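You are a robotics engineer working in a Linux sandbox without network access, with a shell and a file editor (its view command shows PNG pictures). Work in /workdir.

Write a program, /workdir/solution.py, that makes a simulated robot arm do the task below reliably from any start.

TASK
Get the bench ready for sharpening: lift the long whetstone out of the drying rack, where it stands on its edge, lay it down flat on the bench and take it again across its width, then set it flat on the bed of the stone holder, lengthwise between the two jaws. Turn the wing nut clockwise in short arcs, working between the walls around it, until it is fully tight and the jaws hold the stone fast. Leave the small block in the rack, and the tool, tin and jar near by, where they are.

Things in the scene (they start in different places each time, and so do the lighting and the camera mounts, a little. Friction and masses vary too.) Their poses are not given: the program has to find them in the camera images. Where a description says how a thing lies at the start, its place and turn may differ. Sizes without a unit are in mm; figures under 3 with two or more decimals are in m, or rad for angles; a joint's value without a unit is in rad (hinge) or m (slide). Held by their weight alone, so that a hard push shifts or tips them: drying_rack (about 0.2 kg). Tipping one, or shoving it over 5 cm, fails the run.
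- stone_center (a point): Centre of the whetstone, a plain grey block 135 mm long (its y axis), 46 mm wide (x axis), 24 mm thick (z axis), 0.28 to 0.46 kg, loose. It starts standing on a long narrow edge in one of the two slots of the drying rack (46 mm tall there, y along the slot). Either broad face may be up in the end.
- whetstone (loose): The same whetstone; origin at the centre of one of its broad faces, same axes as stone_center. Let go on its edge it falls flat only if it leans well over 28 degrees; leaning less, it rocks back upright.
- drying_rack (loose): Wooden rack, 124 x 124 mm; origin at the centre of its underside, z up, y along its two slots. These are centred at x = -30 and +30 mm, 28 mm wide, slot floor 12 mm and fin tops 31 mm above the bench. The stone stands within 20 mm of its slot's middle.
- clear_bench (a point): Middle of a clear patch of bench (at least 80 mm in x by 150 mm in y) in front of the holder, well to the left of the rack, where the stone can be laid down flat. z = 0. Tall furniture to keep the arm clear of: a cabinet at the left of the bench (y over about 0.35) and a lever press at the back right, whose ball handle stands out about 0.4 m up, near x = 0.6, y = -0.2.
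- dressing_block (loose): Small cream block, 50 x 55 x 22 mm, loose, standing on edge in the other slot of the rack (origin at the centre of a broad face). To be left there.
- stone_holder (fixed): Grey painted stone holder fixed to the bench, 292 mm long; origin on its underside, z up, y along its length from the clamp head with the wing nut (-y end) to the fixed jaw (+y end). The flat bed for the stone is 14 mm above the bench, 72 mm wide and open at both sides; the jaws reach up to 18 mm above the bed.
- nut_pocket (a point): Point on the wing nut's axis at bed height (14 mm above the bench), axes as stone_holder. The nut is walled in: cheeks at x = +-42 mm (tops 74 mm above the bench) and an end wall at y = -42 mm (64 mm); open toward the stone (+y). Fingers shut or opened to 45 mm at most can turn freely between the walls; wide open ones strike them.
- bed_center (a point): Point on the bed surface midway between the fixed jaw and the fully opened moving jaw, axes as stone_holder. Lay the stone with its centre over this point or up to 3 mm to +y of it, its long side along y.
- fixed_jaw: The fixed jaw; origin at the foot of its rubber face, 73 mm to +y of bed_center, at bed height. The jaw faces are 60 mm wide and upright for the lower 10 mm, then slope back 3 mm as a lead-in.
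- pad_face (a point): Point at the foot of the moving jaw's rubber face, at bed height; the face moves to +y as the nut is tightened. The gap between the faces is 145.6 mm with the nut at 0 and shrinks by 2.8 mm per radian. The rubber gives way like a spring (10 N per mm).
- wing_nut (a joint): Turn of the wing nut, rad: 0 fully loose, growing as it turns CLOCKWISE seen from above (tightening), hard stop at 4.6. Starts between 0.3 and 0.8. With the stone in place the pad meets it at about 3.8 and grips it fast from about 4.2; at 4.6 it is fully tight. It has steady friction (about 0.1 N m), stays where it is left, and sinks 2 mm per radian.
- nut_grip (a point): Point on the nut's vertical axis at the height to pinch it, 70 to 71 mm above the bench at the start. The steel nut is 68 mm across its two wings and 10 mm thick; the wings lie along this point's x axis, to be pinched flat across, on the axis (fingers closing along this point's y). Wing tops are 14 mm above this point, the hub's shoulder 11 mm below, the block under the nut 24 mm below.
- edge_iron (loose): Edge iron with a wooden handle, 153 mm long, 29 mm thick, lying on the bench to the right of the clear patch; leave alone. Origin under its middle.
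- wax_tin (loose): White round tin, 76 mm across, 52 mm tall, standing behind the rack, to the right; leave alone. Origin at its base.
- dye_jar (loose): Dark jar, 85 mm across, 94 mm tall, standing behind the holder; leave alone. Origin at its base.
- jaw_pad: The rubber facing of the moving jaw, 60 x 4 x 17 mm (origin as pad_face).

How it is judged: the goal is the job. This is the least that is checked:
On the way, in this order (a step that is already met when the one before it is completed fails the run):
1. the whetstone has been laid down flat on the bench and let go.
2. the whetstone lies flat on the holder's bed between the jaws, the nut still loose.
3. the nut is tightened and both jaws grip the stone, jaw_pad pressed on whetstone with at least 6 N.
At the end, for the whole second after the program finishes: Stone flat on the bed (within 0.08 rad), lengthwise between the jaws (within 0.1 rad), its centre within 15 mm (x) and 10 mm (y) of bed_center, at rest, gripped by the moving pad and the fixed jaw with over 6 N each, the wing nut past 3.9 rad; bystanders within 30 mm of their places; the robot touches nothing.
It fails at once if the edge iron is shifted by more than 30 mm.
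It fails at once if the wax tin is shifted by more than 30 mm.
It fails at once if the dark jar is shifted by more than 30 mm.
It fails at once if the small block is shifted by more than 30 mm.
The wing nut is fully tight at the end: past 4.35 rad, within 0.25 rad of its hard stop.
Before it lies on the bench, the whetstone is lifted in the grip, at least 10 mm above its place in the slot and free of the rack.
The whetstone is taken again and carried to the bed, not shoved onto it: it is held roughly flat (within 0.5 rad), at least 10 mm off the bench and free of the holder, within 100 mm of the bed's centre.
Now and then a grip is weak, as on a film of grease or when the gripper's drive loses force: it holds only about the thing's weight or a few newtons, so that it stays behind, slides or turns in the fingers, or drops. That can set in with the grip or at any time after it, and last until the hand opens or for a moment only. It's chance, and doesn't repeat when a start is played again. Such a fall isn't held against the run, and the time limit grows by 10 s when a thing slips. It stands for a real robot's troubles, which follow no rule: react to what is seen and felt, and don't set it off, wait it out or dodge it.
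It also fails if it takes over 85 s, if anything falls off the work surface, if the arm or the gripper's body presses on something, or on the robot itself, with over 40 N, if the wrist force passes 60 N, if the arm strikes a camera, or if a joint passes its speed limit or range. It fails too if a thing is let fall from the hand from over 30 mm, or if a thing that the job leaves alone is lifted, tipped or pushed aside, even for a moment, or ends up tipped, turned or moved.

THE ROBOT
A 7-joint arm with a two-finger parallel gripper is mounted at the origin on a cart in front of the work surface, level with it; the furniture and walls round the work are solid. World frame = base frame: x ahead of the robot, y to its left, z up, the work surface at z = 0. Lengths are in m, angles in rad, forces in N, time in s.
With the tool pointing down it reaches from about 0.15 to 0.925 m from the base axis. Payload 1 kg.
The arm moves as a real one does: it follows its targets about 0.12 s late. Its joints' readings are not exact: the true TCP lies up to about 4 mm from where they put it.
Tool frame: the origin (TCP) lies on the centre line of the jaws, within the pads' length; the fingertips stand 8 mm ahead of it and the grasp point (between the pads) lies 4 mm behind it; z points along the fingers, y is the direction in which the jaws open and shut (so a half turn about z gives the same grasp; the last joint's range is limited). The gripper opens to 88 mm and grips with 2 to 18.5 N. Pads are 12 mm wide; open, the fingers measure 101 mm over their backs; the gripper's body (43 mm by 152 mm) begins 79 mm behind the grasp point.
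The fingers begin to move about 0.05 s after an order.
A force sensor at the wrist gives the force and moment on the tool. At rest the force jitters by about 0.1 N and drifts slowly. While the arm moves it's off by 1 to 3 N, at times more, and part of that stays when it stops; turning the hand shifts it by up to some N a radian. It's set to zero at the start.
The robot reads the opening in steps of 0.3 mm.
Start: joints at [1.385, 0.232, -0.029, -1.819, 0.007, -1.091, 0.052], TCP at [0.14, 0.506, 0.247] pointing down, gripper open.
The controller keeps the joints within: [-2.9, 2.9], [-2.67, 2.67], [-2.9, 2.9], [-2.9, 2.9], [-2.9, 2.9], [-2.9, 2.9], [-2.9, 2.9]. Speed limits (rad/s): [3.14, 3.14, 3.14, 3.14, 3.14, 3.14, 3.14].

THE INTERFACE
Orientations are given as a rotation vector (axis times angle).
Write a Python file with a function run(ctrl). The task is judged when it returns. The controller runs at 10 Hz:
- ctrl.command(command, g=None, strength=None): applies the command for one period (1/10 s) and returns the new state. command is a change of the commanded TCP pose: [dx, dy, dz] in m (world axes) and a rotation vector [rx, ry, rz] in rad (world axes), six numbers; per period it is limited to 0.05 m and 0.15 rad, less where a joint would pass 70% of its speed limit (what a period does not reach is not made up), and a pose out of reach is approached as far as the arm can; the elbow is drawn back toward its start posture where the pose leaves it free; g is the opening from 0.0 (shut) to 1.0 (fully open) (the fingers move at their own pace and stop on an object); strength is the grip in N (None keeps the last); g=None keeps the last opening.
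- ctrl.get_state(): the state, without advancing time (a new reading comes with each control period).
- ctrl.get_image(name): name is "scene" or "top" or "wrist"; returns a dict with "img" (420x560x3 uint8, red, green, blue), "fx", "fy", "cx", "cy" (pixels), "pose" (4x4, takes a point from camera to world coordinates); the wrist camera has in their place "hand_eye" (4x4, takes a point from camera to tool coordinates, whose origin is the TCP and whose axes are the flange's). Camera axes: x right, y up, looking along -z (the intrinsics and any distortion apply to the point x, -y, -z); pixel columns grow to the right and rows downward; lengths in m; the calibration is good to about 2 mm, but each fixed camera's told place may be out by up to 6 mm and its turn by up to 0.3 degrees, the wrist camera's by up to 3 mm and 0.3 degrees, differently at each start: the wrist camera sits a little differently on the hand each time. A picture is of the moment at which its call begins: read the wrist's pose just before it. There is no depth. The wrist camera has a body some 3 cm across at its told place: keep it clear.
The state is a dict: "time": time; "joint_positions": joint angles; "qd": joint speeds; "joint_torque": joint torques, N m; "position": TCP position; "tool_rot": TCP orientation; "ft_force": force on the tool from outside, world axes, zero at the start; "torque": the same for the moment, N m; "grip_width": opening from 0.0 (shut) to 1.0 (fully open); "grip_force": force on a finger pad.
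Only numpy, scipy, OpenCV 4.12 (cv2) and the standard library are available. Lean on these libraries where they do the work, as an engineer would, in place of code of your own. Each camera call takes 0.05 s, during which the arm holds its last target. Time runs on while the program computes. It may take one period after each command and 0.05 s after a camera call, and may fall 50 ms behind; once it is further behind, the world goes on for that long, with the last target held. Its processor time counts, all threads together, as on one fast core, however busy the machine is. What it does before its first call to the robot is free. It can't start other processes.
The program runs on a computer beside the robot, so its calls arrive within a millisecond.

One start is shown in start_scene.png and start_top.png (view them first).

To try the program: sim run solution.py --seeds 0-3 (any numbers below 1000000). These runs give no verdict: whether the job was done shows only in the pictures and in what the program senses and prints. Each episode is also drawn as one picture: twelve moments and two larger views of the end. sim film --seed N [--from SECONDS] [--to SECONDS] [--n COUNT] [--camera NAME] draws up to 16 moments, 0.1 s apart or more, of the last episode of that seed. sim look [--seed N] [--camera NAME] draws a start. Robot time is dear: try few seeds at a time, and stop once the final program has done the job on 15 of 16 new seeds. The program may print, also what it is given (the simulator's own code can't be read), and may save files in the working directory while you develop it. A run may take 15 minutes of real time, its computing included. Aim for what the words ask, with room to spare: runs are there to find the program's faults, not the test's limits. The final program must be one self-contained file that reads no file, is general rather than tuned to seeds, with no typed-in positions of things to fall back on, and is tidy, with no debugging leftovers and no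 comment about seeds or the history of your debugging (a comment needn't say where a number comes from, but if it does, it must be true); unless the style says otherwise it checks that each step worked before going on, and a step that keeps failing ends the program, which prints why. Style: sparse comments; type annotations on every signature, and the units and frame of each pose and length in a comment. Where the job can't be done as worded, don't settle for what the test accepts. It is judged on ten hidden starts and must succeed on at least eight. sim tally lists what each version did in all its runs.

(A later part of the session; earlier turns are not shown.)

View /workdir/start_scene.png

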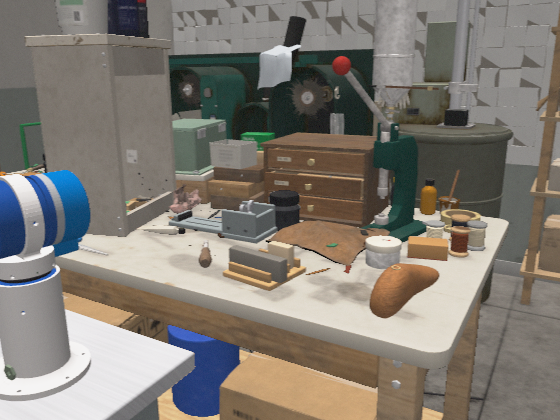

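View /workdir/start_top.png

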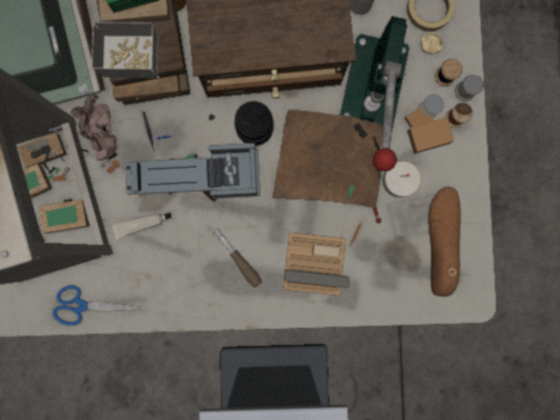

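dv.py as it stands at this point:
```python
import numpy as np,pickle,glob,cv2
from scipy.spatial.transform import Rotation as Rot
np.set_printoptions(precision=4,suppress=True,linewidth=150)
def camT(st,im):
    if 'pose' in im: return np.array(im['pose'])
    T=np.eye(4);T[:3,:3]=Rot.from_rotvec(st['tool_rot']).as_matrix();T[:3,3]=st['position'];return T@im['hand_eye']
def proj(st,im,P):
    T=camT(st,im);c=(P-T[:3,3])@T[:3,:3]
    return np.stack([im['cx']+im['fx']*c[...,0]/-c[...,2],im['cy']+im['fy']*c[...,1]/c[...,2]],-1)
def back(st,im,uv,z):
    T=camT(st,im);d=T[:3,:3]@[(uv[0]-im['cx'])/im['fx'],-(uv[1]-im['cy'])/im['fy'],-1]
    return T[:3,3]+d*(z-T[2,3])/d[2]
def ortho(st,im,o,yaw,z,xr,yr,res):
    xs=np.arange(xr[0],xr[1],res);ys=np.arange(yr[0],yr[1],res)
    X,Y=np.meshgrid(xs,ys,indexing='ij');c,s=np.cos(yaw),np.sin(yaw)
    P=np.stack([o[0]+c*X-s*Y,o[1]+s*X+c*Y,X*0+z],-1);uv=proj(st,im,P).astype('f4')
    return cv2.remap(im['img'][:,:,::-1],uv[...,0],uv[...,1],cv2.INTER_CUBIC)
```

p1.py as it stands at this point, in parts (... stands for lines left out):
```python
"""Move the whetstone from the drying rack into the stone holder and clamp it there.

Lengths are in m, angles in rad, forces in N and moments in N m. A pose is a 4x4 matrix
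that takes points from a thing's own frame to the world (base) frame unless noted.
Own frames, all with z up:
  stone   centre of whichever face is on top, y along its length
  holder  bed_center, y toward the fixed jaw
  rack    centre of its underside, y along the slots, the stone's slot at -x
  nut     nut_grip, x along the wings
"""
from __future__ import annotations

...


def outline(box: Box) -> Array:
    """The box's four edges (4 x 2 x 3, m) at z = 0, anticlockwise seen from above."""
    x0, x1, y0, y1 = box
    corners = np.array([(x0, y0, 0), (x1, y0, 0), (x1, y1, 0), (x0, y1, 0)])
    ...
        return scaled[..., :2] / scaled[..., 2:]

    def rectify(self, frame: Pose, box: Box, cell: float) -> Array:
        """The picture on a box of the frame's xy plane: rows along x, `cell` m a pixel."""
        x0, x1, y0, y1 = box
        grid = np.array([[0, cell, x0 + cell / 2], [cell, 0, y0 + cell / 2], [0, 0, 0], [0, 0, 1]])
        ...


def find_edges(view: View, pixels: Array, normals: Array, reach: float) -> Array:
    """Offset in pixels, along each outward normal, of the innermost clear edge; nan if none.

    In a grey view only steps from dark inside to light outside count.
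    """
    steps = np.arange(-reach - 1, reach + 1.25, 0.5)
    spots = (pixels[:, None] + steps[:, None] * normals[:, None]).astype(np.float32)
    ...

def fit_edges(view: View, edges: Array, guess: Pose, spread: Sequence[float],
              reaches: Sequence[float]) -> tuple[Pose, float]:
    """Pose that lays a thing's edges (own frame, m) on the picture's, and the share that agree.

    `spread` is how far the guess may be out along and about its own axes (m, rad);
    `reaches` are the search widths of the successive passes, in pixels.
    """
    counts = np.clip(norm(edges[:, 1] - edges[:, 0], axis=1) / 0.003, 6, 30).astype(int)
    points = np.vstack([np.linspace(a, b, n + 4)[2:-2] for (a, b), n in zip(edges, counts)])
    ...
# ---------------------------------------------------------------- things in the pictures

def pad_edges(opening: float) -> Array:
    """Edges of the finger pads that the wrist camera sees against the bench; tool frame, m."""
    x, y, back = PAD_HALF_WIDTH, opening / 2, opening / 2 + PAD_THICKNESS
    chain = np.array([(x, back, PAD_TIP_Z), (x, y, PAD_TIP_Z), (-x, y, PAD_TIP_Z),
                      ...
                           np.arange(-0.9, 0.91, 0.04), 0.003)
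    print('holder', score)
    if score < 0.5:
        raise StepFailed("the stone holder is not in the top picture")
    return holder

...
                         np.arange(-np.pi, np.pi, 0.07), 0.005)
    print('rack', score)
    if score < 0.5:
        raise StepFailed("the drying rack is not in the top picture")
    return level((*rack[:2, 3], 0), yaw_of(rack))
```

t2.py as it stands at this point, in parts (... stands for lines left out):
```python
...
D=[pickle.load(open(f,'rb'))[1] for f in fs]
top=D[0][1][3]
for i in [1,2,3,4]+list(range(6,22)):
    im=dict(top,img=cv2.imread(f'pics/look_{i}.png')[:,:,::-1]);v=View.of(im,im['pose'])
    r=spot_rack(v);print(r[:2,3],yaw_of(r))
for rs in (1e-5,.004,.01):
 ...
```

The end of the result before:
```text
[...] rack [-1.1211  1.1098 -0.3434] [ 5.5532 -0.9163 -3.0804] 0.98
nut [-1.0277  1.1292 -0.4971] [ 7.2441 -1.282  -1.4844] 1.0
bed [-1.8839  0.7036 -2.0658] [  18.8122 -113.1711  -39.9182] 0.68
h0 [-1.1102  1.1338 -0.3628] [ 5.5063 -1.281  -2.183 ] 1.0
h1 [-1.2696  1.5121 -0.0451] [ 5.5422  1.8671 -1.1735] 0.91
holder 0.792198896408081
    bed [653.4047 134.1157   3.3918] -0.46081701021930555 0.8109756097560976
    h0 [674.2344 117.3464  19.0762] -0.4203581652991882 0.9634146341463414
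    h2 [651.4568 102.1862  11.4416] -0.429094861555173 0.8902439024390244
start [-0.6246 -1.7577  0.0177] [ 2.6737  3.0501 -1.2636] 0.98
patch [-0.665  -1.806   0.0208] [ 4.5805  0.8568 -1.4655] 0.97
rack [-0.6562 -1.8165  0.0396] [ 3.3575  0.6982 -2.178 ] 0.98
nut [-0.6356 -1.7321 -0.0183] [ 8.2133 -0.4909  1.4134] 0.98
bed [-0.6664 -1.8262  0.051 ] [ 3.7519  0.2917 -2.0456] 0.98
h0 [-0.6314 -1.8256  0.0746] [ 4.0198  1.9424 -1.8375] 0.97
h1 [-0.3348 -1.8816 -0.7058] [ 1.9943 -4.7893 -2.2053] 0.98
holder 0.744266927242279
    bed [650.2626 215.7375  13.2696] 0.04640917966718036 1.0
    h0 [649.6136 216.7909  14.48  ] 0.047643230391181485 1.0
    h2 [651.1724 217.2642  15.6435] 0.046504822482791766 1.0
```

```bash
cd /workdir; cat > t.py <<'E'
from dv import *
fs=sorted(glob.glob('d/q_*'))
b=pickle.load(open(fs[0],'rb'))[1]
out=[]
for tag,n,st,im in b:
    if (tag,n) in(('rack','top'),('bed','top'),('bed','scene'),('tilt','scene')):
        R=Rot.from_rotvec(st['tool_rot']);w=st['position']-R.apply([0,0,.2787]);u=proj(st,im,w);print(tag,n,w,u)
        I=im['img'][:,:,::-1];x0,y0=max(0,int(u[0])-70),max(0,int(u[1])-70)
        I=cv2.resize(I[y0:y0+140,x0:x0+140],None,fx=5,fy=5,interpolation=cv2.INTER_CUBIC);I=cv2.resize(I,(700,700))
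        for r in(.02,.04,.06,.08):
            cv2.circle(I,tuple(((u-[x0,y0]+.5)*5).astype(int)),int(r*im['fx']/abs(((w-im['pose'][:3,3])@im['pose'][:3,2]))*5),(0,0,255))
        out.append(I)
cv2.imwrite('m.png',np.vstack([np.hstack(out[:2]),np.hstack(out[2:])]))
E
python3 t.py
```

View /workdir/m.png

```text
tilt scene [0.2124 0.2007 0.3602] [49.0681 89.619 ]
rack top [ 0.4418 -0.0888  0.4528] [337.8534 288.0712]
bed top [0.631  0.2014 0.4228] [145.6219 161.3637]
bed scene [0.6311 0.2014 0.4228] [195.3516  52.7107]
```

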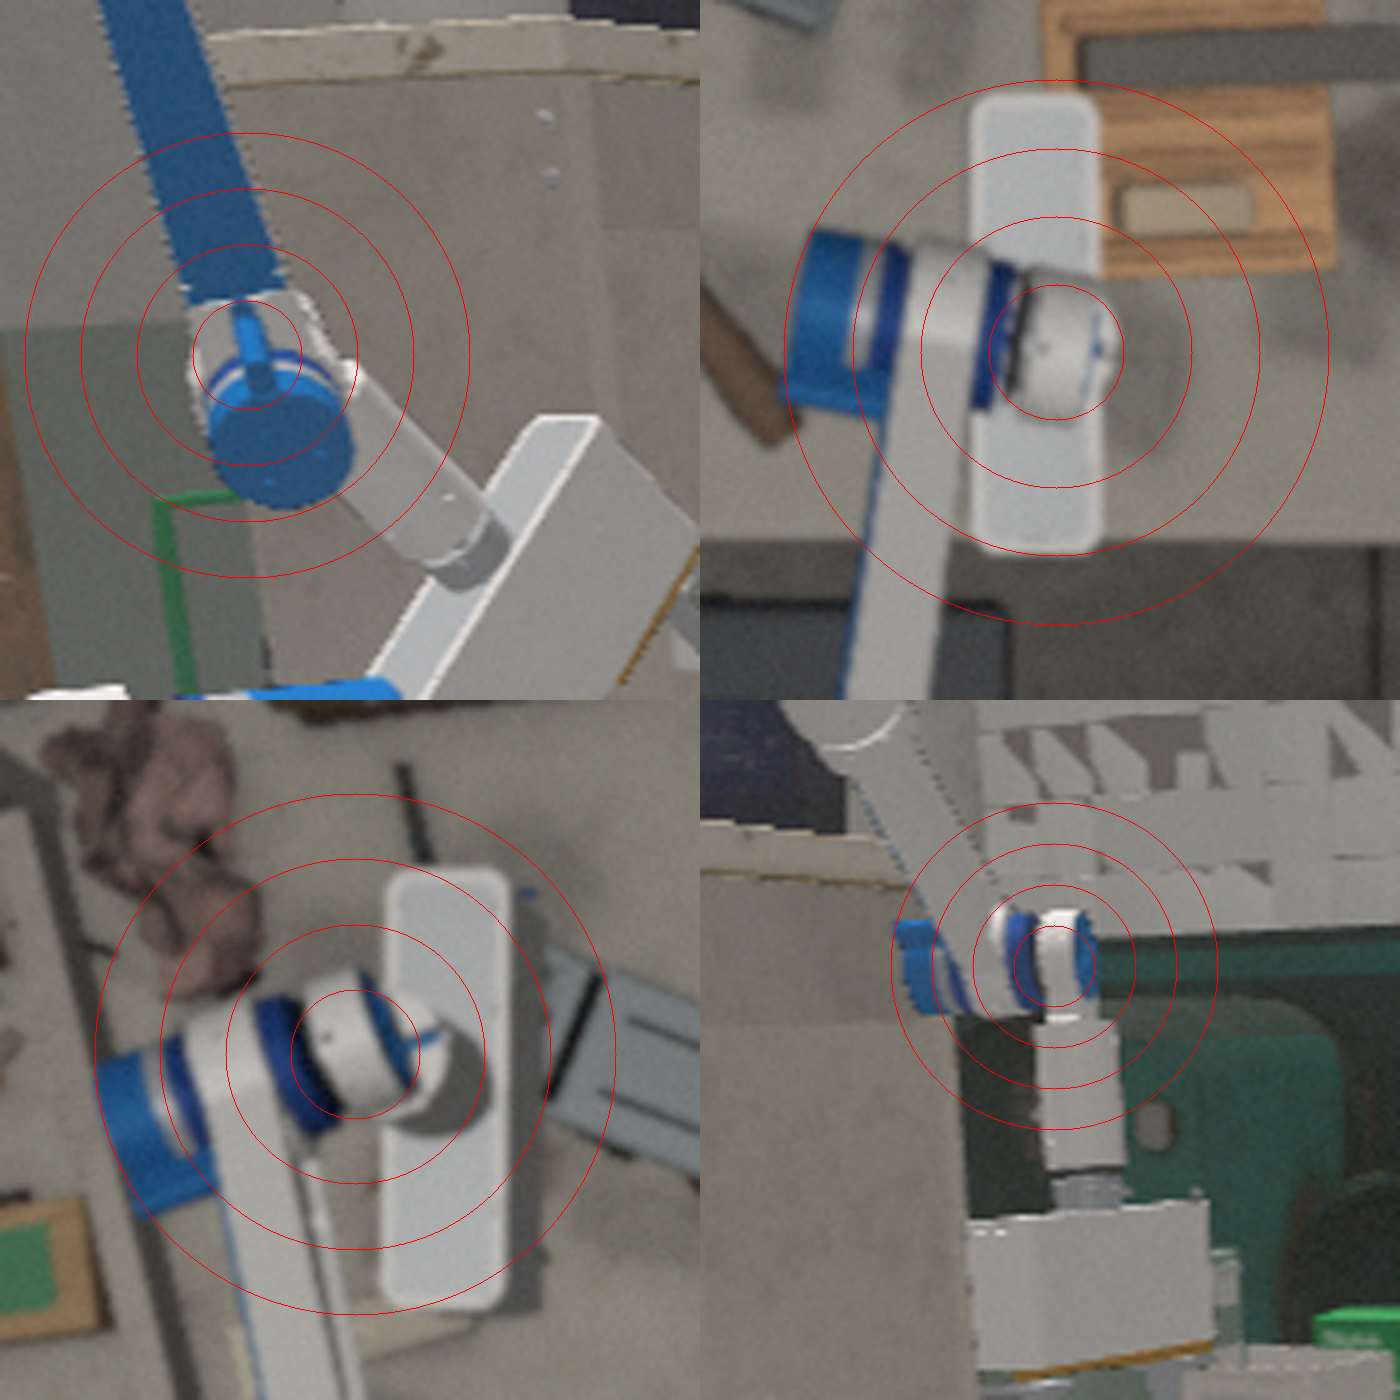

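```bash
cd /workdir; cat > solution.py <<'E'
"""Move the whetstone from the drying rack into the stone holder and clamp it there.

Lengths are in m, angles in rad, forces in N and moments in N m. A pose is a 4x4 matrix
that takes points from a thing's own frame to the world (base) frame unless noted.
Own frames, all with z up:
  stone   centre of whichever face is on top, y along its length
  holder  bed_center, y toward the fixed jaw
  rack    centre of its underside, y along the slots, the stone's slot at -x
  nut     nut_grip, x along the wings
"""
from __future__ import annotations

from dataclasses import dataclass, replace
from typing import Any, Callable, Iterable, Sequence

import cv2
import numpy as np
from numpy.linalg import inv, norm
from scipy.interpolate import PchipInterpolator
from scipy.optimize import least_squares
from scipy.spatial.distance import cdist
from scipy.spatial.transform import Rotation

Array = np.ndarray
Pose = np.ndarray
Box = tuple[float, float, float, float]  # x from, x to, y from, y to; m, in a thing's own frame

PERIOD = 0.1  # s

# Stone, m.
LENGTH, WIDTH, THICKNESS = 0.135, 0.046, 0.024

# Rack frame, m.
SLOT_X, SLOT_FLOOR, BLOCK_TOP = 0.030, 0.012, 0.067

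# Holder frame, m; the bed is BED_Z above the bench.
BED_Z = 0.014
FIXED_JAW_Y, SEAT_Y, NUT_Y = 0.073, 0.001, -0.1273
GROOVES = [(x - 0.0012, x + 0.0012, -0.049, 0.057) for x in (-0.017, 0.017)]
POCKET, POCKET_TOP = (-0.052, 0.052, -0.180, -0.083), 0.071

# Wing nut: rad, and its pinch height above the bed in m.
NUT_START, NUT_TIGHT, NUT_STOP, NUT_ARC = 0.55, 4.47, 4.6, 1.0
NUT_Z, NUT_SINK = 0.0576, 0.002

# Tool frame, m.
MAX_OPENING = 0.088
PAD_HALF_WIDTH, PAD_THICKNESS, PAD_TIP_Z, PAD_ROOT_Z = 0.005, 0.003, 0.006, -0.0412
FULL_GRIP = 18.5  # N
WRIST_TURN = 2.65  # rad, how far the hand's heading may differ from the arm's
DOWN = np.diag([1.0, -1.0, -1.0, 1.0])  # the tool pointing down, in a frame with z up

# World frame, m: the part of the bench within reach, and the furniture to keep clear of.
WORK_AREA, WORK_REACH = np.array([0.55, 0.0, 0.0]), 0.32
CABINET_Y = 0.35
PRESS_HANDLE = np.array([0.6, -0.2])

LOOK_Z = 0.115  # m, TCP above the bench for wrist pictures
CARRY_Z = 0.042  # m, the carried stone's underside above the bench: over fins, jaws and edge iron
LEAN = 0.85  # rad, how far the stone is tipped before it is let go


class StepFailed(Exception):
    """A step keeps failing, so the job ends."""


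class Mishap(Exception):
    """The stone slipped or the hand ran into something; the step can be tried again."""


# ---------------------------------------------------------------- geometry

def pose_of(position: Sequence[float], rotvec: Sequence[float]) -> Pose:
    pose = np.eye(4)
    pose[:3, :3] = cv2.Rodrigues(np.array(rotvec, float))[0]
    pose[:3, 3] = position
    return pose


def level(position: Sequence[float], yaw: float = 0.0) -> Pose:
    return pose_of(position, (0, 0, yaw))


def turned(yaw: float) -> Pose:
    return level((0, 0, 0), yaw)


def raised(pose: Pose, height: float) -> Pose:
    return level((0, 0, height)) @ pose


def rotvec_of(pose: Pose) -> Array:
    return Rotation.from_matrix(pose[:3, :3]).as_rotvec()


def yaw_of(pose: Pose) -> float:
    return float(np.arctan2(pose[1, 0], pose[0, 0]))


def tilt_of(pose: Pose) -> float:
    return float(np.arccos(min(1.0, abs(pose[2, 2]))))


def bearing_of(pose: Pose) -> float:
    return float(np.arctan2(pose[1, 3], pose[0, 3]))


def wrap(angle: float, period: float = 2 * np.pi) -> float:
    return (angle + period / 2) % period - period / 2


def apply(pose: Pose, points: Array) -> Array:
    return points @ pose[:3, :3].T + pose[:3, 3]


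def centred(size_x: float, size_y: float) -> Box:
    return -size_x / 2, size_x / 2, -size_y / 2, size_y / 2


def outline(box: Box) -> Array:
    """The box's four edges (4 x 2 x 3, m) at z = 0, anticlockwise seen from above."""
    x0, x1, y0, y1 = box
    corners = np.array([(x0, y0, 0), (x1, y0, 0), (x1, y1, 0), (x0, y1, 0)])
    return np.stack([corners, np.roll(corners, -1, axis=0)], axis=1)


@dataclass(frozen=True)
class Stone:
    pose: Pose
    across: float  # m, width of the face on top

    @property
    def height(self) -> float:
        return WIDTH + THICKNESS - self.across

    @property
    def on_edge(self) -> bool:
        return self.across == THICKNESS

    @property
    def underside(self) -> float:
        return self.pose[2, 3] - self.height

    @property
    def edges(self) -> Array:
        return outline(centred(self.across, LENGTH))

    def hand_at(self, offset: Sequence[float]) -> Pose:
        """Tool pose that straddles the stone, its TCP at `offset` (stone frame, m)."""
        return self.pose @ level(offset, np.pi / 2) @ DOWN

    def handy(self) -> Stone:
        """The same stone, end for end if that suits the wrist's range."""
        twist = wrap(yaw_of(self.pose) + np.pi / 2 - bearing_of(self.pose))
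        suits = WRIST_TURN - np.pi < twist <= WRIST_TURN
        return self if suits else replace(self, pose=self.pose @ turned(np.pi))


@dataclass(frozen=True)
class Obstacle:
    frame: Pose
    box: Box
    top: float  # m, own frame

    def height_under(self, points: Array) -> float:
        """World height (m) of its top if any of the world points is over or close by it."""
        x, y, _ = apply(inv(self.frame), points).T
        x0, x1, y0, y1 = np.add(self.box, 0.01 * np.array([-1, 1, -1, 1]))
        return self.frame[2, 3] + self.top if np.any((x0 < x) & (x < x1) & (y0 < y) & (y < y1)) else 0.0


# ---------------------------------------------------------------- vision tools

@dataclass(frozen=True)
class View:
    img: Array
    visible: Array  # 1 where the picture is not hidden by the hand
    projection: Array  # 3x4, world (m) to pixels

    @staticmethod
    def of(shot: dict[str, Any], camera: Pose) -> View:
        intrinsics = np.array([[shot["fx"], 0, shot["cx"]], [0, shot["fy"], shot["cy"]], [0, 0, 1]])
        img = cv2.GaussianBlur(shot["img"].astype(np.float32), (0, 0), 0.7)
        projection = intrinsics @ np.diag([1, -1, -1]) @ inv(camera)[:3]
        return View(img, np.ones(img.shape[:2], np.float32), projection)

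    def project(self, points: Array) -> Array:
        scaled = points @ self.projection[:, :3].T + self.projection[:, 3]
        return scaled[..., :2] / scaled[..., 2:]

    def rectify(self, frame: Pose, box: Box, cell: float) -> Array:
        """The picture on a box of the frame's xy plane: rows along x, `cell` m a pixel."""
        x0, x1, y0, y1 = box
        grid = np.array([[0, cell, x0 + cell / 2], [cell, 0, y0 + cell / 2], [0, 0, 0], [0, 0, 1]])
        size = round((y1 - y0) / cell), round((x1 - x0) / cell)
        return cv2.warpPerspective(self.img, self.projection @ frame @ grid, size,
                                   flags=cv2.INTER_LINEAR | cv2.WARP_INVERSE_MAP)

    def colour(self, frame: Pose, box: Box) -> Array:
        return np.median(self.rectify(frame, box, 0.002), axis=(0, 1))

    def grey(self) -> View:
        return replace(self, img=cv2.cvtColor(self.img, cv2.COLOR_RGB2GRAY))


def search(view: View, patches: Sequence[tuple[Box, float]], around: Pose, reach: float,
           turns: Iterable[float], cell: float, normed: bool = True) -> tuple[Pose, float]:
    """Best pose and score of a pattern, within `reach` m of `around` and in its plane.

    The pattern is boxes of given shade painted in order; the first one is its extent.
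    The score is a correlation or, if not `normed`, the picture's contrast over the pattern's.
    """
    x0, x1, y0, y1 = patches[0][0]
    rows, columns = round((x1 - x0) / cell), round((y1 - y0) / cell)
    x, y = np.meshgrid(x0 + cell * (np.arange(rows) + 0.5), y0 + cell * (np.arange(columns) + 0.5),
                       indexing="ij")
    pattern = np.full(x.shape, patches[0][1], np.float32)
    for (left, right, near, far), shade in patches[1:]:
        cover = (np.clip(np.minimum(x - left, right - x) / cell + 0.5, 0, 1)
                 * np.clip(np.minimum(y - near, far - y) / cell + 0.5, 0, 1))
        pattern += cover * (shade - pattern)
    method, unit = (cv2.TM_CCOEFF_NORMED, 1.0) if normed else (cv2.TM_CCOEFF, pattern.var() * x.size)
    best = around, -np.inf
    for turn in turns:
        frame = around @ turned(turn)
        plan = view.rectify(frame, (x0 - reach, x1 + reach, y0 - reach, y1 + reach), cell)
        _, score, _, (column, row) = cv2.minMaxLoc(cv2.matchTemplate(plan, pattern, method) / unit)
        if score > best[1]:
            best = frame @ level((row * cell - reach, column * cell - reach, 0)), score
    return best


def find_edges(view: View, pixels: Array, normals: Array, reach: float) -> Array:
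    """Offset in pixels, along each outward normal, of the innermost clear edge; nan if none.

    In a grey view only steps from dark inside to light outside count.
    """
    steps = np.arange(-reach - 1, reach + 1.25, 0.5)
    spots = (pixels[:, None] + steps[:, None] * normals[:, None]).astype(np.float32)
    profiles = cv2.remap(view.img, spots, None, cv2.INTER_LINEAR)
    slope = profiles[:, 2:] - profiles[:, :-2]
    strength = slope if slope.ndim == 2 else norm(slope, axis=2) / np.sqrt(3)
    before, here, after = strength[:, :-2], strength[:, 1:-1], strength[:, 2:]
    least = np.maximum(2.5, 0.25 * here.max(axis=1, keepdims=True))
    peaks = (here > before) & (here >= after) & (here > least)
    first = np.arange(len(pixels)), peaks.argmax(axis=1)
    bend = np.minimum(before[first] - 2 * here[first] + after[first], -1e-6)
    offsets = steps[2:-2][first[1]] + 0.25 * (before[first] - after[first]) / bend
    return np.where(peaks.any(axis=1), offsets, np.nan)


def fit_edges(view: View, edges: Array, guess: Pose, spread: Sequence[float],
              reaches: Sequence[float]) -> tuple[Pose, float]:
    """Pose that lays a thing's edges (own frame, m) on the picture's, and the share that agree.

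    `spread` is how far the guess may be out along and about its own axes (m, rad);
    `reaches` are the search widths of the successive passes, in pixels.
    """
    counts = np.clip(norm(edges[:, 1] - edges[:, 0], axis=1) / 0.003, 6, 30).astype(int)
    points = np.vstack([np.linspace(a, b, n + 4)[2:-2] for (a, b), n in zip(edges, counts)])
    ahead = points + 0.01 * np.repeat(edges[:, 1] - edges[:, 0], counts, axis=0)

    def placed(change: Array) -> Pose:
        return guess @ pose_of(*np.split(change * spread, 2))

    def misses(change: Array) -> Array:
        gaps = np.sum((view.project(apply(placed(change), points[found])) - targets) * normals, 1)
        return np.r_[gaps, 0.3 * change]

    change, share = np.zeros(6), 0.0
    for reach in reaches:
        pixels = view.project(apply(placed(change), points))
        along = view.project(apply(placed(change), ahead)) - pixels
        normals = along[:, ::-1] * (-1, 1) / norm(along, axis=1, keepdims=True)
        offsets = find_edges(view, pixels, normals, reach)
        seen = cv2.remap(view.visible, pixels[None].astype(np.float32), None, cv2.INTER_LINEAR)[0] > 0.9
        found = seen & np.isfinite(offsets)
        if found.sum() < 12:
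            return guess, 0.0
        normals = normals[found]
        targets = pixels[found] + offsets[found, None] * normals
        fit = least_squares(misses, change, loss="cauchy", f_scale=reach / 4, ftol=1e-3, max_nfev=15)
        change = fit.x
        share = np.sum(np.abs(fit.fun[:-6]) < 1.0) / max(seen.sum(), len(points) / 2)
    return placed(change), float(share)


# ---------------------------------------------------------------- things in the pictures

BED_PATTERN = [((-0.032, 0.032, -0.066, 0.076), 1.0), ((-0.030, 0.030, FIXED_JAW_Y, 0.080), 0.25),
               *((groove, 0.25) for groove in GROOVES)]
HOLDER_PATTERN = [((-0.034, 0.034, -0.166, 0.096), 1.0), *BED_PATTERN[1:],
                  ((-0.030, 0.030, -0.146, -0.072), 0.55), ((-0.030, 0.030, -0.079, -0.072), 0.25),
                  ((-0.028, 0.028, NUT_Y - 0.008, NUT_Y + 0.008), 0.9)]
HOLDER_EDGES = np.vstack([*map(outline, GROOVES), outline(BED_PATTERN[1][0])[:1]])
RACK_PATTERN = [(centred(0.160, 0.160), 0.0), (centred(0.124, 0.124), 1.0),
                ((-SLOT_X - 0.012, -SLOT_X + 0.012, -0.062, 0.062), 0.0),
                ((SLOT_X - 0.011, SLOT_X + 0.011, -0.025, 0.025), 0.6)]
NUT_PATTERN = [(centred(0.060, 0.022), 0.0), (centred(0.060, 0.009), 1.0),
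               (centred(0.018, 0.019), 1.0), (centred(0.012, 0.009), 0.0)]


def bench_colour(top: View) -> Array:
    plan = top.rectify(level(WORK_AREA), centred(0.45, 2 * WORK_REACH), 0.005).reshape(-1, 3)
    plain = np.ptp(plan, axis=1) < 0.25 * plan.max(axis=1)
    return np.percentile(plan[plain], 65, axis=0).astype(np.float32)


def spot_holder(top: View) -> Pose:
    holder, score = search(top.grey(), HOLDER_PATTERN, level(WORK_AREA + (0, 0, BED_Z)), WORK_REACH,
                           np.arange(-0.9, 0.91, 0.04), 0.003)
    if score < 0.5:
        raise StepFailed("the stone holder is not in the top picture")
    return holder


def spot_rack(top: View) -> Pose:
    balanced = top.img / bench_colour(top)
    wood = replace(top, img=balanced[..., 0] - balanced[..., 2])
    rack, score = search(wood, RACK_PATTERN, level(WORK_AREA + (0, 0, 0.03)), WORK_REACH,
                         np.arange(-np.pi, np.pi, 0.07), 0.005)
    if score < 0.5:
        raise StepFailed("the drying rack is not in the top picture")
    return level((*rack[:2, 3], 0), yaw_of(rack))


def spot_clear_patch(top: View, holder: Pose, rack: Pose) -> Array:
    """World xy (m) of the roomiest bare patch in front of the holder and left of the rack."""
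    cell = 0.0025
    box = (WORK_AREA[0] - WORK_REACH, holder[0, 3], rack[1, 3], CABINET_Y + 0.05)
    plan = top.rectify(np.eye(4), box, cell) / bench_colour(top)
    shade = plan.mean(axis=2)
    steep = cv2.morphologyEx(shade, cv2.MORPH_GRADIENT, np.ones((3, 3))) > 0.15
    taken = steep | (shade < 0.65) | (np.ptp(plan, axis=2) > 0.12)
    footprint = np.ones((round(0.06 / cell), round(LENGTH / cell)))
    blocked = cv2.dilate(taken.astype(np.uint8), footprint, borderValue=1)
    room = cv2.distanceTransform(1 - blocked, cv2.DIST_L2, 3) * cell
    room[:, round((CABINET_Y - 0.11 - box[2]) / cell):] = 0
    _, most, _, (column, row) = cv2.minMaxLoc(cv2.GaussianBlur(room, (0, 0), 2))
    if most < 0.002:
        raise StepFailed("there is no clear patch of bench to lay the stone on")
    return np.array([box[0] + row * cell, box[2] + column * cell])


def pad_edges(opening: float) -> Array:
    """Edges of the finger pads that the wrist camera sees against the bench; tool frame, m."""
    x, y, back = PAD_HALF_WIDTH, opening / 2, opening / 2 + PAD_THICKNESS
    chain = np.array([(x, back, PAD_TIP_Z), (x, y, PAD_TIP_Z), (-x, y, PAD_TIP_Z),
                      (-x, y, PAD_ROOT_Z), (-x, back, PAD_ROOT_Z)])
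    right = np.stack([chain[:-1], chain[1:]], axis=1)
    return np.vstack([right, right[:, ::-1] * (1, -1, 1)])


def mask_hand(view: View, tool: Pose, opening: float) -> None:
    x, y = np.meshgrid((-1, 1), (0, 1))
    sections = [np.c_[x.ravel() * half, opening / 2 - 0.001 + y.ravel() * thick, np.full(4, z)]
                for half, thick, z in ((0.008, 0.009, 0.009), (0.016, 0.032, -0.075))]
    for side in (-1, 1):
        corners = view.project(apply(tool, np.vstack(sections) * (1, side, 1)))
        cv2.fillConvexPoly(view.visible, cv2.convexHull(corners.astype(np.int32)), 0)
    view.visible[-22:] = 0


def likeness(view: View, colour: Array) -> View:
    """The view with each pixel rated from 0 to 1 for how near it is to the colour."""
    ratio = cv2.log((view.img + 1) / (colour + 1))
    shade = ratio.mean(axis=2)
    tint = ratio.var(axis=2)
    return replace(view, img=np.exp(-(shade / 0.18) ** 2 - tint / 0.04 ** 2) * view.visible)


def spot_stone(view: View, colour: Array, guesses: Sequence[Stone], reach: float,
               turns: Array) -> tuple[Stone, float]:
    """The stone that fits the view best, from within `reach` m of the guesses, and its rating."""
    rated = likeness(view, colour)
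    results = []
    for guess in guesses:
        pattern = [(centred(guess.across + 0.016, LENGTH + 0.016), 0.0),
                   (centred(guess.across, LENGTH), 1.0)]
        start = level(guess.pose[:3, 3], yaw_of(guess.pose))
        pose, _ = search(rated, pattern, start, reach, turns, 0.003, normed=False)
        pose, contrast = search(rated, pattern, pose, 0.006, np.arange(-4, 5) * 0.015, 0.001, normed=False)
        pose, share = fit_edges(view, guess.edges, pose, (0.003, 0.003, 0.008, 0.05, 0.03, 0.03), (8, 4, 2))
        print("   stone cand", guess.across, round(contrast, 2), round(share, 2), pose[:3, 3], rotvec_of(pose))  #DBG
        results.append((replace(guess, pose=pose).handy(), share * min(1.0, 2 * contrast)))
    return max(results, key=lambda result: result[1])


# ---------------------------------------------------------------- the arm

def to_knot(tool: Pose) -> Array:
    """World position (m), heading within the wrist's range and tilt vector (rad) of a tool pose."""
    upright = tool @ DOWN
    _, _, z, w = Rotation.from_matrix(upright[:3, :3]).as_quat()
    heading = bearing_of(tool) + wrap(2 * np.arctan2(z, w) - bearing_of(tool))
    return np.r_[tool[:3, 3], heading, rotvec_of(upright @ turned(-heading))[:2]]


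def from_knot(knot: Array) -> Pose:
    return pose_of(knot[:3], (*knot[4:], 0)) @ turned(knot[3]) @ DOWN


class Arm:
    def __init__(self, ctrl: Any) -> None:
        self.ctrl = ctrl
        self.state = ctrl.get_state()
        self.goal = self.pose  # the commanded tool pose
        self.camera_fix = np.eye(4)  # correction of the told hand-eye pose, tool frame
        self.held: float | None = None  # m, width of the stone in the hand

    @property
    def pose(self) -> Pose:
        return pose_of(self.state["position"], self.state["tool_rot"])

    @property
    def opening(self) -> float:
        return self.state["grip_width"] * MAX_OPENING

    @property
    def force(self) -> Array:
        return np.array(self.state["ft_force"])

    def step(self, goal: Pose, opening: float | None = None, strength: float | None = None) -> None:
        change = np.r_[goal[:3, 3] - self.goal[:3, 3], rotvec_of(goal @ inv(self.goal))]
        self.state = self.ctrl.command(change, None if opening is None else opening / MAX_OPENING, strength)
        self.goal = goal
        if self.held is not None and abs(self.opening - self.held) > 0.004:
            raise Mishap("the stone has left the fingers")

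    def wait(self, periods: int) -> None:
        for _ in range(periods):
            self.step(self.goal)

    def move(self, *waypoints: Pose, speed: float = 0.3, opening: float | None = None) -> None:
        """Glide through tool poses, at up to `speed` m/s, and stop at the last."""
        knots = np.array([to_knot(pose) for pose in (self.goal, *waypoints)])
        legs = np.diff(knots, axis=0)
        seconds = np.max([norm(legs[:, :3], axis=1) / speed, np.abs(legs[:, 3]) / 1.35,
                          norm(legs[:, 4:], axis=1) / 0.5], axis=0) + 1e-4
        path = PchipInterpolator(np.r_[0, np.cumsum(seconds)], knots)
        ramp = 4
        cruise = max(1, int(np.ceil(seconds.sum() / PERIOD)))
        pace = np.convolve(np.ones(cruise), np.hanning(ramp + 2)[1:-1])
        for moment in np.cumsum(pace) / pace.sum() * seconds.sum():
            self.step(from_knot(path(moment)), opening)
            if norm(self.force) > 25:
                self.step(self.pose)
                raise Mishap("the hand ran into something")

    def settle(self) -> None:
        """Come to rest, and make up for what the arm has fallen short of its goal."""
        for _ in range(3):
            self.wait(3)
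            goal, error = self.goal, inv(self.goal) @ self.pose
            if norm(error[:3, 3]) < 0.0008 and norm(rotvec_of(error)) < 0.006:
                return
            self.goal = self.pose
            self.step(goal)

    def probe(self, target: Pose, threshold: float, speed: float) -> float:
        """Creep to a tool pose until pushed back with `threshold` N; how far short it stopped, m."""
        start, rest = self.goal, self.force
        way = target[:3, 3] - start[:3, 3]
        count = int(np.ceil(norm(way) / speed / PERIOD))
        for share in np.r_[np.linspace(0, 1, count + 1)[1:], 1, 1]:
            self.step(level(share * way) @ start)
            if (rest - self.force) @ way / norm(way) > threshold:
                self.step(level(self.pose[:3, 3] - self.goal[:3, 3]) @ self.goal)
                break
        return float(norm(target[:3, 3] - self.goal[:3, 3]))

    def fingers(self, opening: float, strength: float = FULL_GRIP) -> None:
        """Order an opening (m) and wait for the fingers to stop."""
        self.step(self.goal, opening, strength)
        for _ in range(10):
            before = self.opening
            self.wait(1)
            if abs(self.opening - before) < 0.0005:
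                return

    def look(self) -> tuple[View, Pose]:
        """A wrist picture and the tool pose it was taken from."""
        self.state = self.ctrl.get_state()
        tool = self.pose
        shot = self.ctrl.get_image("wrist")
        view = View.of(shot, tool @ self.camera_fix @ shot["hand_eye"])
        mask_hand(view, tool, self.opening)
        return view, tool

    def calibrate_camera(self) -> bool:
        """Correct the hand-eye pose so that the finger pads appear where they are."""
        shot = self.ctrl.get_image("wrist")
        view, edges = View.of(shot, shot["hand_eye"]).grey(), pad_edges(self.opening)
        pads, _ = fit_edges(view, edges, np.eye(4), (0.003, 0.003, 0.003, 1e-5, 1e-5, 1e-5), (13, 5))
        pads, share = fit_edges(view, edges, pads, (0.001, 0.001, 0.001, 0.004, 1e-5, 0.002), (2,))
        print("calib", pads[:3, 3] * 1e3, rotvec_of(pads) * 1e3, share)  #DBG
        good = share > 0.75 and norm(pads[:3, 3]) < 0.007
        if good:
            self.camera_fix = inv(pads)
        return good


# ---------------------------------------------------------------- the job

class Job:
    def __init__(self, ctrl: Any) -> None:
        self.arm = Arm(ctrl)
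        shot = ctrl.get_image("top")
        top = View.of(shot, shot["pose"])
        self.holder = spot_holder(top)
        self.rack = spot_rack(top)
        self.patch = spot_clear_patch(top, self.holder, self.rack)
        print("top", self.holder[:3, 3], yaw_of(self.holder), self.rack[:3, 3], yaw_of(self.rack), self.patch)  #DBG
        self.stone_colour: Array | None = None
        self.grip = np.eye(4)  # pose of the held stone in the tool frame

    @property
    def bench_z(self) -> float:
        """Height of the bench (m) as the arm reads it."""
        return self.holder[2, 3] - BED_Z

    def survey(self) -> None:
        """Calibrate the wrist camera and measure the holder with it."""
        calibrated = self.arm.calibrate_camera()
        self.arm.move(level((*self.patch, LOOK_Z + 0.03), np.pi / 2) @ DOWN, speed=0.4)
        if not (self.arm.calibrate_camera() or calibrated):
            raise StepFailed("the wrist camera does not see the finger pads")
        for shift in (0.0, 0.02):
            self.arm.move(self.holder @ level((shift, -0.025, LOOK_Z - BED_Z), np.pi / 2) @ DOWN)
            self.arm.settle()
            view = self.arm.look()[0].grey()
            holder, score = search(view, BED_PATTERN, self.holder, 0.022, np.arange(-4, 5) * 0.015, 0.001)
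            holder, share = fit_edges(view, HOLDER_EDGES, holder, (0.002, 0.002, 0.004, 1e-5, 1e-5, 0.02), (3, 2))
            print("holder", holder[:3, 3], yaw_of(holder), score, share)  #DBG
            if score > 0.5 and share > 0.6:
                self.rack = level(holder[:3, 3] - self.holder[:3, 3]) @ self.rack
                self.holder = level(holder[:3, 3], yaw_of(holder))
                return
        raise StepFailed("the wrist camera does not find the holder's bed")

    def resting(self, xy: Sequence[float], yaw: float, across: float, base: float = 0.0) -> Stone:
        """A level stone at world xy whose underside is `base` m above the bench."""
        return Stone(level((*xy, self.bench_z + base + WIDTH + THICKNESS - across), yaw), across)

    def look_at_stone(self, stone: Stone) -> View:
        stone = replace(stone, pose=level(stone.pose[:3, 3], yaw_of(stone.pose))).handy()
        tool = stone.hand_at((0.02, -0.02, 0))
        tool[2, 3] = max(self.bench_z + LOOK_Z, stone.pose[2, 3] + 0.055)
        if tool[1, 3] < PRESS_HANDLE[1] + 0.13:
            tool[0, 3] = min(tool[0, 3], PRESS_HANDLE[0] - 0.065)
        self.arm.move(tool, opening=MAX_OPENING)
        self.arm.settle()
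        return self.arm.look()[0]

    def locate(self, guess: Stone) -> Stone:
        """Measure the stone; where it is not as guessed, search all round for it."""
        for _ in range(3):
            view = self.look_at_stone(guess)
            if self.stone_colour is None:
                self.stone_colour = view.colour(guess.pose, centred(0.008, 0.06))
            stone, rating = spot_stone(view, self.stone_colour, [guess], 0.03, np.arange(-2, 3) * 0.08)
            print(" colour", self.stone_colour, view.colour(stone.pose, centred(0.008, 0.06)))  #DBG
            if rating > 0.7:
                if tilt_of(stone.pose) < 0.07:
                    return replace(stone, pose=level(stone.pose[:3, 3], yaw_of(stone.pose)))
                return stone
            guesses = [self.resting(guess.pose[:2, 3], 0.0, across, 0.01) for across in (WIDTH, THICKNESS)]
            guess, _ = spot_stone(view, self.stone_colour, guesses, 0.12, np.arange(0, np.pi, 0.1))
        raise StepFailed("the stone cannot be found")

    def check_grip(self, stone: Stone) -> None:
        """Measure how the stone sits in the hand, and object if it has slipped."""
        view, tool = self.arm.look()
        pose, share = fit_edges(view, stone.edges, tool @ self.grip,
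                                (0.001, 0.004, 0.004, 0.05, 0.003, 0.003), (10, 4, 2))
        slip = inv(tool @ self.grip) @ pose
        print(" grip", round(self.arm.state["time"], 1), slip[:3, 3] * 1e3, rotvec_of(slip), round(share, 2))  #DBG
        if share < 0.5 or norm(slip[:3, 3]) > 0.004 or tilt_of(slip) > 0.07:
            raise Mishap("the stone has slipped in the fingers")
        self.grip = inv(tool) @ pose

    def pick(self, stone: Stone) -> None:
        arm = self.arm
        depth = 0.015 if stone.on_edge else 0.012
        arm.move(stone.hand_at((0, 0, 0.022)), opening=stone.across + 0.022)
        arm.move(stone.hand_at((0, 0, 0.012)))
        arm.settle()
        if arm.probe(stone.hand_at((0, 0, -depth)), 4.0, 0.035) > 0.005:
            raise Mishap("the fingers landed on something")
        arm.fingers(stone.across + 0.005)
        arm.fingers(0.0)
        self.grip = inv(arm.pose) @ stone.pose
        if abs(arm.opening - stone.across) > 0.003:
            raise Mishap("the fingers did not close on the stone's faces")
        arm.held = stone.across
        arm.move(raised(arm.goal, 0.015), speed=0.1)
        arm.wait(1)
        self.check_grip(stone)

    def route(self, stone: Stone, stops: Sequence[Array]) -> Array:
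        """Stone poses (world x, y, z, yaw) through stops (x, y, yaw), as low as obstacles allow."""
        obstacles = [Obstacle(self.rack, (SLOT_X - 0.014, SLOT_X + 0.014, -0.05, 0.05), BLOCK_TOP),
                     Obstacle(self.holder, POCKET, POCKET_TOP)]
        rim = np.linspace(stone.edges[:, 0], stone.edges[:, 1], 8).reshape(-1, 3)
        track = np.vstack([np.linspace(a, b, 12, endpoint=False) for a, b in zip(stops, stops[1:])] + [stops[-1]])
        floors = np.array([max(obstacle.height_under(apply(level((x, y, 0), yaw), rim)) for obstacle in obstacles)
                           for x, y, yaw in track])
        floors = np.maximum(floors + 0.01, self.bench_z + CARRY_Z)
        heights = np.max(floors - 1.2 * np.maximum(0, cdist(track[:, :2], track[:, :2]) - 0.02), axis=1)
        return np.c_[track[:, :2], heights + stone.height, track[:, 2]]

    def carry(self, stone: Stone, target: Stone) -> None:
        """Take the held stone to a hover over the target, straight or lengthwise first."""
        now = self.arm.goal @ self.grip
        start = np.r_[now[:2, 3], to_knot(self.arm.goal)[3] - np.pi / 2]
        end = np.r_[target.pose[:2, 3], yaw_of(target.pose)]
        lengthwise = np.r_[now[:2, 1], 0] * np.sign(now[:2, 1] @ (end - start)[:2])
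        routes = [self.route(stone, stops) for stops in ([start, end], [start, start + 0.11 * lengthwise, end])]
        route = min(routes, key=lambda route: round(route[:, 2].max(), 3))
        print(" route", len(route), route[:, 2].max() - stone.height)  #DBG
        hands = [level(point[:3], point[3]) @ inv(self.grip) for point in route]
        self.arm.move(hands[0], speed=0.15)
        self.arm.move(*hands[1:], speed=0.22)

    def set_down(self, target: Pose) -> None:
        """Lower the held stone to a pose until it bears on what is under it."""
        hand = target @ inv(self.grip)
        self.arm.move(raised(hand, 0.005), speed=0.08)
        self.arm.settle()
        short = self.arm.probe(raised(hand, -0.008), 1.5, 0.01)
        print(" touch", short - 0.008)  #DBG

    def lay_flat(self, stone: Stone) -> Stone:
        """Tip the held stone toward the robot on one long edge, and slide the fingers off it."""
        arm = self.arm
        pivot = level((self.patch[0] + WIDTH / 2, self.patch[1], self.bench_z))
        on_pivot = level((THICKNESS / 2, 0, WIDTH))
        self.carry(stone, replace(stone, pose=pivot @ on_pivot))
        leaning = [pivot @ pose_of((0, 0, 0), (0, -lean, 0)) @ on_pivot for lean in np.linspace(0, LEAN, 4)]
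        arm.move(*(raised(pose, 0.012) @ inv(self.grip) for pose in leaning), speed=0.1)
        arm.wait(2)
        self.check_grip(stone)
        self.set_down(leaning[-1])
        arm.held = None
        arm.fingers(THICKNESS + 0.008)
        arm.move(arm.goal @ level((0, 0, -0.04)), speed=0.05)
        return self.resting(self.patch, 0.0, WIDTH)

    def put(self, stone: Stone, target: Stone) -> Stone:
        self.carry(stone, target)
        self.arm.settle()
        self.check_grip(stone)
        self.set_down(target.pose)
        self.arm.held = None
        self.arm.fingers(WIDTH + 0.016)
        self.arm.move(raised(self.arm.goal, 0.03), speed=0.15)
        return target

    def let_go(self, stone: Stone) -> Stone:
        """After a mishap, lower the stone if it is still held and free the hand; where it may be."""
        arm = self.arm
        still_held, arm.held = arm.held is not None and arm.opening > THICKNESS - 0.004, None
        below = self.arm.pose @ self.grip
        if still_held:
            arm.wait(2)
            arm.probe(raised(arm.goal, self.bench_z + 0.012 - arm.goal[2, 3]), 2.0, 0.02)
        arm.fingers(stone.across + 0.016)
        arm.move(arm.goal @ level((0, 0, -0.03)), speed=0.1)
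        return self.resting(below[:2, 3], yaw_of(below), stone.across, 0.005)

    def is_on_bench(self, stone: Stone) -> bool:
        return not stone.on_edge and tilt_of(stone.pose) < 0.07 and stone.underside < self.bench_z + 0.006

    def is_seated(self, stone: Stone) -> bool:
        on_bed = inv(self.holder) @ stone.pose
        x, y, z = on_bed[:3, 3]
        print(" on bed", on_bed[:3, 3] * 1e3, yaw_of(on_bed))  #DBG
        return (not stone.on_edge and tilt_of(on_bed) < 0.07 and abs(wrap(yaw_of(on_bed), np.pi)) < 0.05
                and abs(x) < 0.007 and abs(y - SEAT_Y) < 0.007 and abs(z - THICKNESS) < 0.005)

    def seat_stone(self) -> None:
        """Rack to bench to bed, each time going by how the stone is seen to lie."""
        slot = self.rack @ level((-SLOT_X, 0, 0))
        stone = self.resting(slot[:2, 3], yaw_of(slot), THICKNESS, SLOT_FLOOR)
        seat = Stone(self.holder @ level((0, SEAT_Y, THICKNESS)), WIDTH)
        has_lain_flat = False
        for _ in range(7):
            stone = self.locate(stone)
            print("STONE", round(self.arm.state["time"], 1), stone.across, stone.pose[:3, 3], stone.underside - self.bench_z, yaw_of(stone.pose))  #DBG
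            has_lain_flat |= self.is_on_bench(stone)
            if has_lain_flat and self.is_seated(stone):
                return
            try:
                self.pick(stone)
                if stone.on_edge:
                    stone = self.lay_flat(stone)
                else:
                    stone = self.put(stone, seat if has_lain_flat else self.resting(self.patch, 0.0, WIDTH))
            except Mishap as mishap:
                print(f"{self.arm.state['time']:.1f} s: {mishap}; trying again")
                stone = self.let_go(stone)
        raise StepFailed("the stone could not be seated in the holder")

    def nut_at(self, angle: float) -> Pose:
        return self.holder @ level((0, NUT_Y, NUT_Z - NUT_SINK * angle), -angle)

    def hand_on_nut(self, nut: Pose) -> Pose:
        """The pinch, of the two half a turn apart, that leaves more room to turn clockwise."""
        twist = WRIST_TURN - (WRIST_TURN - yaw_of(nut) + bearing_of(nut)) % np.pi
        return level(nut[:3, 3] + (0, 0, 0.002), bearing_of(nut) + twist) @ DOWN

    def look_at_nut(self, expected: float, heading: float) -> tuple[Pose, float]:
        """Pose and turn of the nut, taking the turn nearest to the one expected."""
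        nut = self.nut_at(expected)
        self.arm.move(level((*nut[:2, 3], self.bench_z + LOOK_Z), heading) @ DOWN @ level((-0.075, 0.025, 0)),
                      opening=0.03)
        self.arm.settle()
        view = self.arm.look()[0].grey()
        wings, _ = search(view, NUT_PATTERN, raised(nut, 0.01), 0.004, np.arange(-1.55, 1.6, 0.08), 0.001)
        wings, score = search(view, NUT_PATTERN, wings, 0.002, np.arange(-6, 7) * 0.012, 0.0004)
        angle = expected - yaw_of(inv(nut) @ wings)
        print("NUT", round(self.arm.state["time"], 1), angle, score, (inv(self.holder) @ wings)[:3, 3] * 1e3)  #DBG
        if score < 0.35:
            raise StepFailed("the wing nut cannot be made out")
        return level((*wings[:2, 3], self.nut_at(angle)[2, 3]), yaw_of(wings)), angle

    def turn_arc(self, arc: float) -> float:
        """Pinch the nut, turn it clockwise by up to `arc`, and let go; how far it went."""
        arm = self.arm
        rest, rest_moment = arm.force, arm.state["torque"][2]
        arm.fingers(0.0)
        pinched, start = arm.opening, to_knot(arm.pose)[3]
        done = 0.0
        while done < arc:
            turn = min(0.08, arc - done)
            done += turn
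            knot = to_knot(arm.goal)
            knot[:2] += np.clip((arm.force - rest)[:2] * 0.00005, -0.0005, 0.0005)
            knot[2:4] -= NUT_SINK * turn, turn
            arm.step(from_knot(knot))
            if arm.state["torque"][2] - rest_moment > 0.3 or arm.opening > pinched + 0.002:
                arm.step(from_knot(np.r_[knot[:3], to_knot(arm.pose)[3] + 0.05, knot[4:]]))
                break
        arm.wait(2)
        arm.fingers(0.022)
        return start - to_knot(arm.pose)[3]

    def tighten(self) -> None:
        arm = self.arm
        angle = NUT_START
        heading = to_knot(self.hand_on_nut(self.nut_at(angle)))[3]
        for _ in range(5):
            nut, angle = self.look_at_nut(angle, heading)
            if angle > NUT_TIGHT:
                return
            pinch = self.hand_on_nut(nut)
            arm.move(raised(pinch, 0.03), opening=0.03)
            arm.settle()
            if arm.probe(pinch, 4.0, 0.035) < 0.004:
                while True:
                    room = WRIST_TURN + to_knot(arm.goal)[3] - bearing_of(arm.goal)
                    arc = min(NUT_ARC, room, NUT_STOP + 0.25 - angle)
                    if arc < 0.1:
                        break
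                    went = self.turn_arc(arc)
                    angle += went
                    print(" arc", round(self.arm.state["time"], 1), arc, went, angle)  #DBG
                    if went < arc - 0.04:
                        break
            arm.move(raised(arm.goal, 0.045), speed=0.15)
            angle, heading = min(angle, NUT_STOP), to_knot(arm.goal)[3]
        raise StepFailed("the wing nut could not be turned fully tight")


def run(ctrl: Any) -> None:
    try:
        job = Job(ctrl)
        job.survey()
        job.seat_stone()
        job.tighten()
        print("done: the stone is clamped in the holder")
    except (StepFailed, Mishap) as failure:
        print(f"gave up: {failure}")
E
cat > hook.py <<'E'

import pickle as _pk, time as _tm, traceback as _tb
_run = run
class _Rec:
    def __init__(s, c): s.c=c; s.log=[]; s.ims=[]
    def get_state(s): return s.c.get_state()
    def command(s, cmd, g=None, strength=None):
        st=s.c.command(cmd,g,strength); s.log.append(dict(st,cmd=np.array(cmd),g=g)); return st
    def get_image(s,n):
        st=s.c.get_state(); im=s.c.get_image(n); s.ims.append((n,st,im)); return im
def run(ctrl):
    np.set_printoptions(precision=4,suppress=True,linewidth=160)
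    r=_Rec(ctrl)
    try: _run(r)
    except Exception: _tb.print_exc()
    f=f'd/r_{int(_tm.time()*1000)}.pkl'; print(f)
    _pk.dump((r.log,r.ims),open(f,'wb'))
E
cat > t2.py <<'E'
from dv import *
from solution import *
fs=sorted(glob.glob('d/q_*'))
top=pickle.load(open(fs[0],'rb'))[1][1][3]
out=[]
for i in [1,2,3,4]+list(range(6,22)):
    im=dict(top,img=cv2.imread(f'pics/look_{i}.png')[:,:,::-1]);v=View.of(im,im['pose'])
    p=spot_clear_patch(v,spot_holder(v),spot_rack(v));print(p)
    I=im['img'][:,:,::-1].copy()
    cv2.polylines(I,[(v.project(apply(level((*p,0)),outline(centred(.08,.15))[:,0]))).astype('i4')],True,(0,255,0))
    out.append(I[100:350,50:400])
cv2.imwrite('m.png',np.vstack([np.hstack(out[k:k+5]) for k in range(0,20,5)]))
E
python3 t2.py
```

View /workdir/m.png

```text
[0.43   0.1925]
[0.4775 0.2291]
[0.445  0.2014]
[0.47   0.2281]
[0.4075 0.2044]
[0.46   0.2234]
[0.4675 0.2299]
[0.445  0.2124]
[0.395  0.2199]
[0.4425 0.183 ]
[0.455  0.2294]
[0.3975 0.1774]
[0.435  0.2094]
[0.4775 0.2187]
[0.415  0.2044]
[0.405  0.2177]
[0.4425 0.1846]
[0.4575 0.2119]
[0.455  0.2014]
[0.455  0.2273]
```

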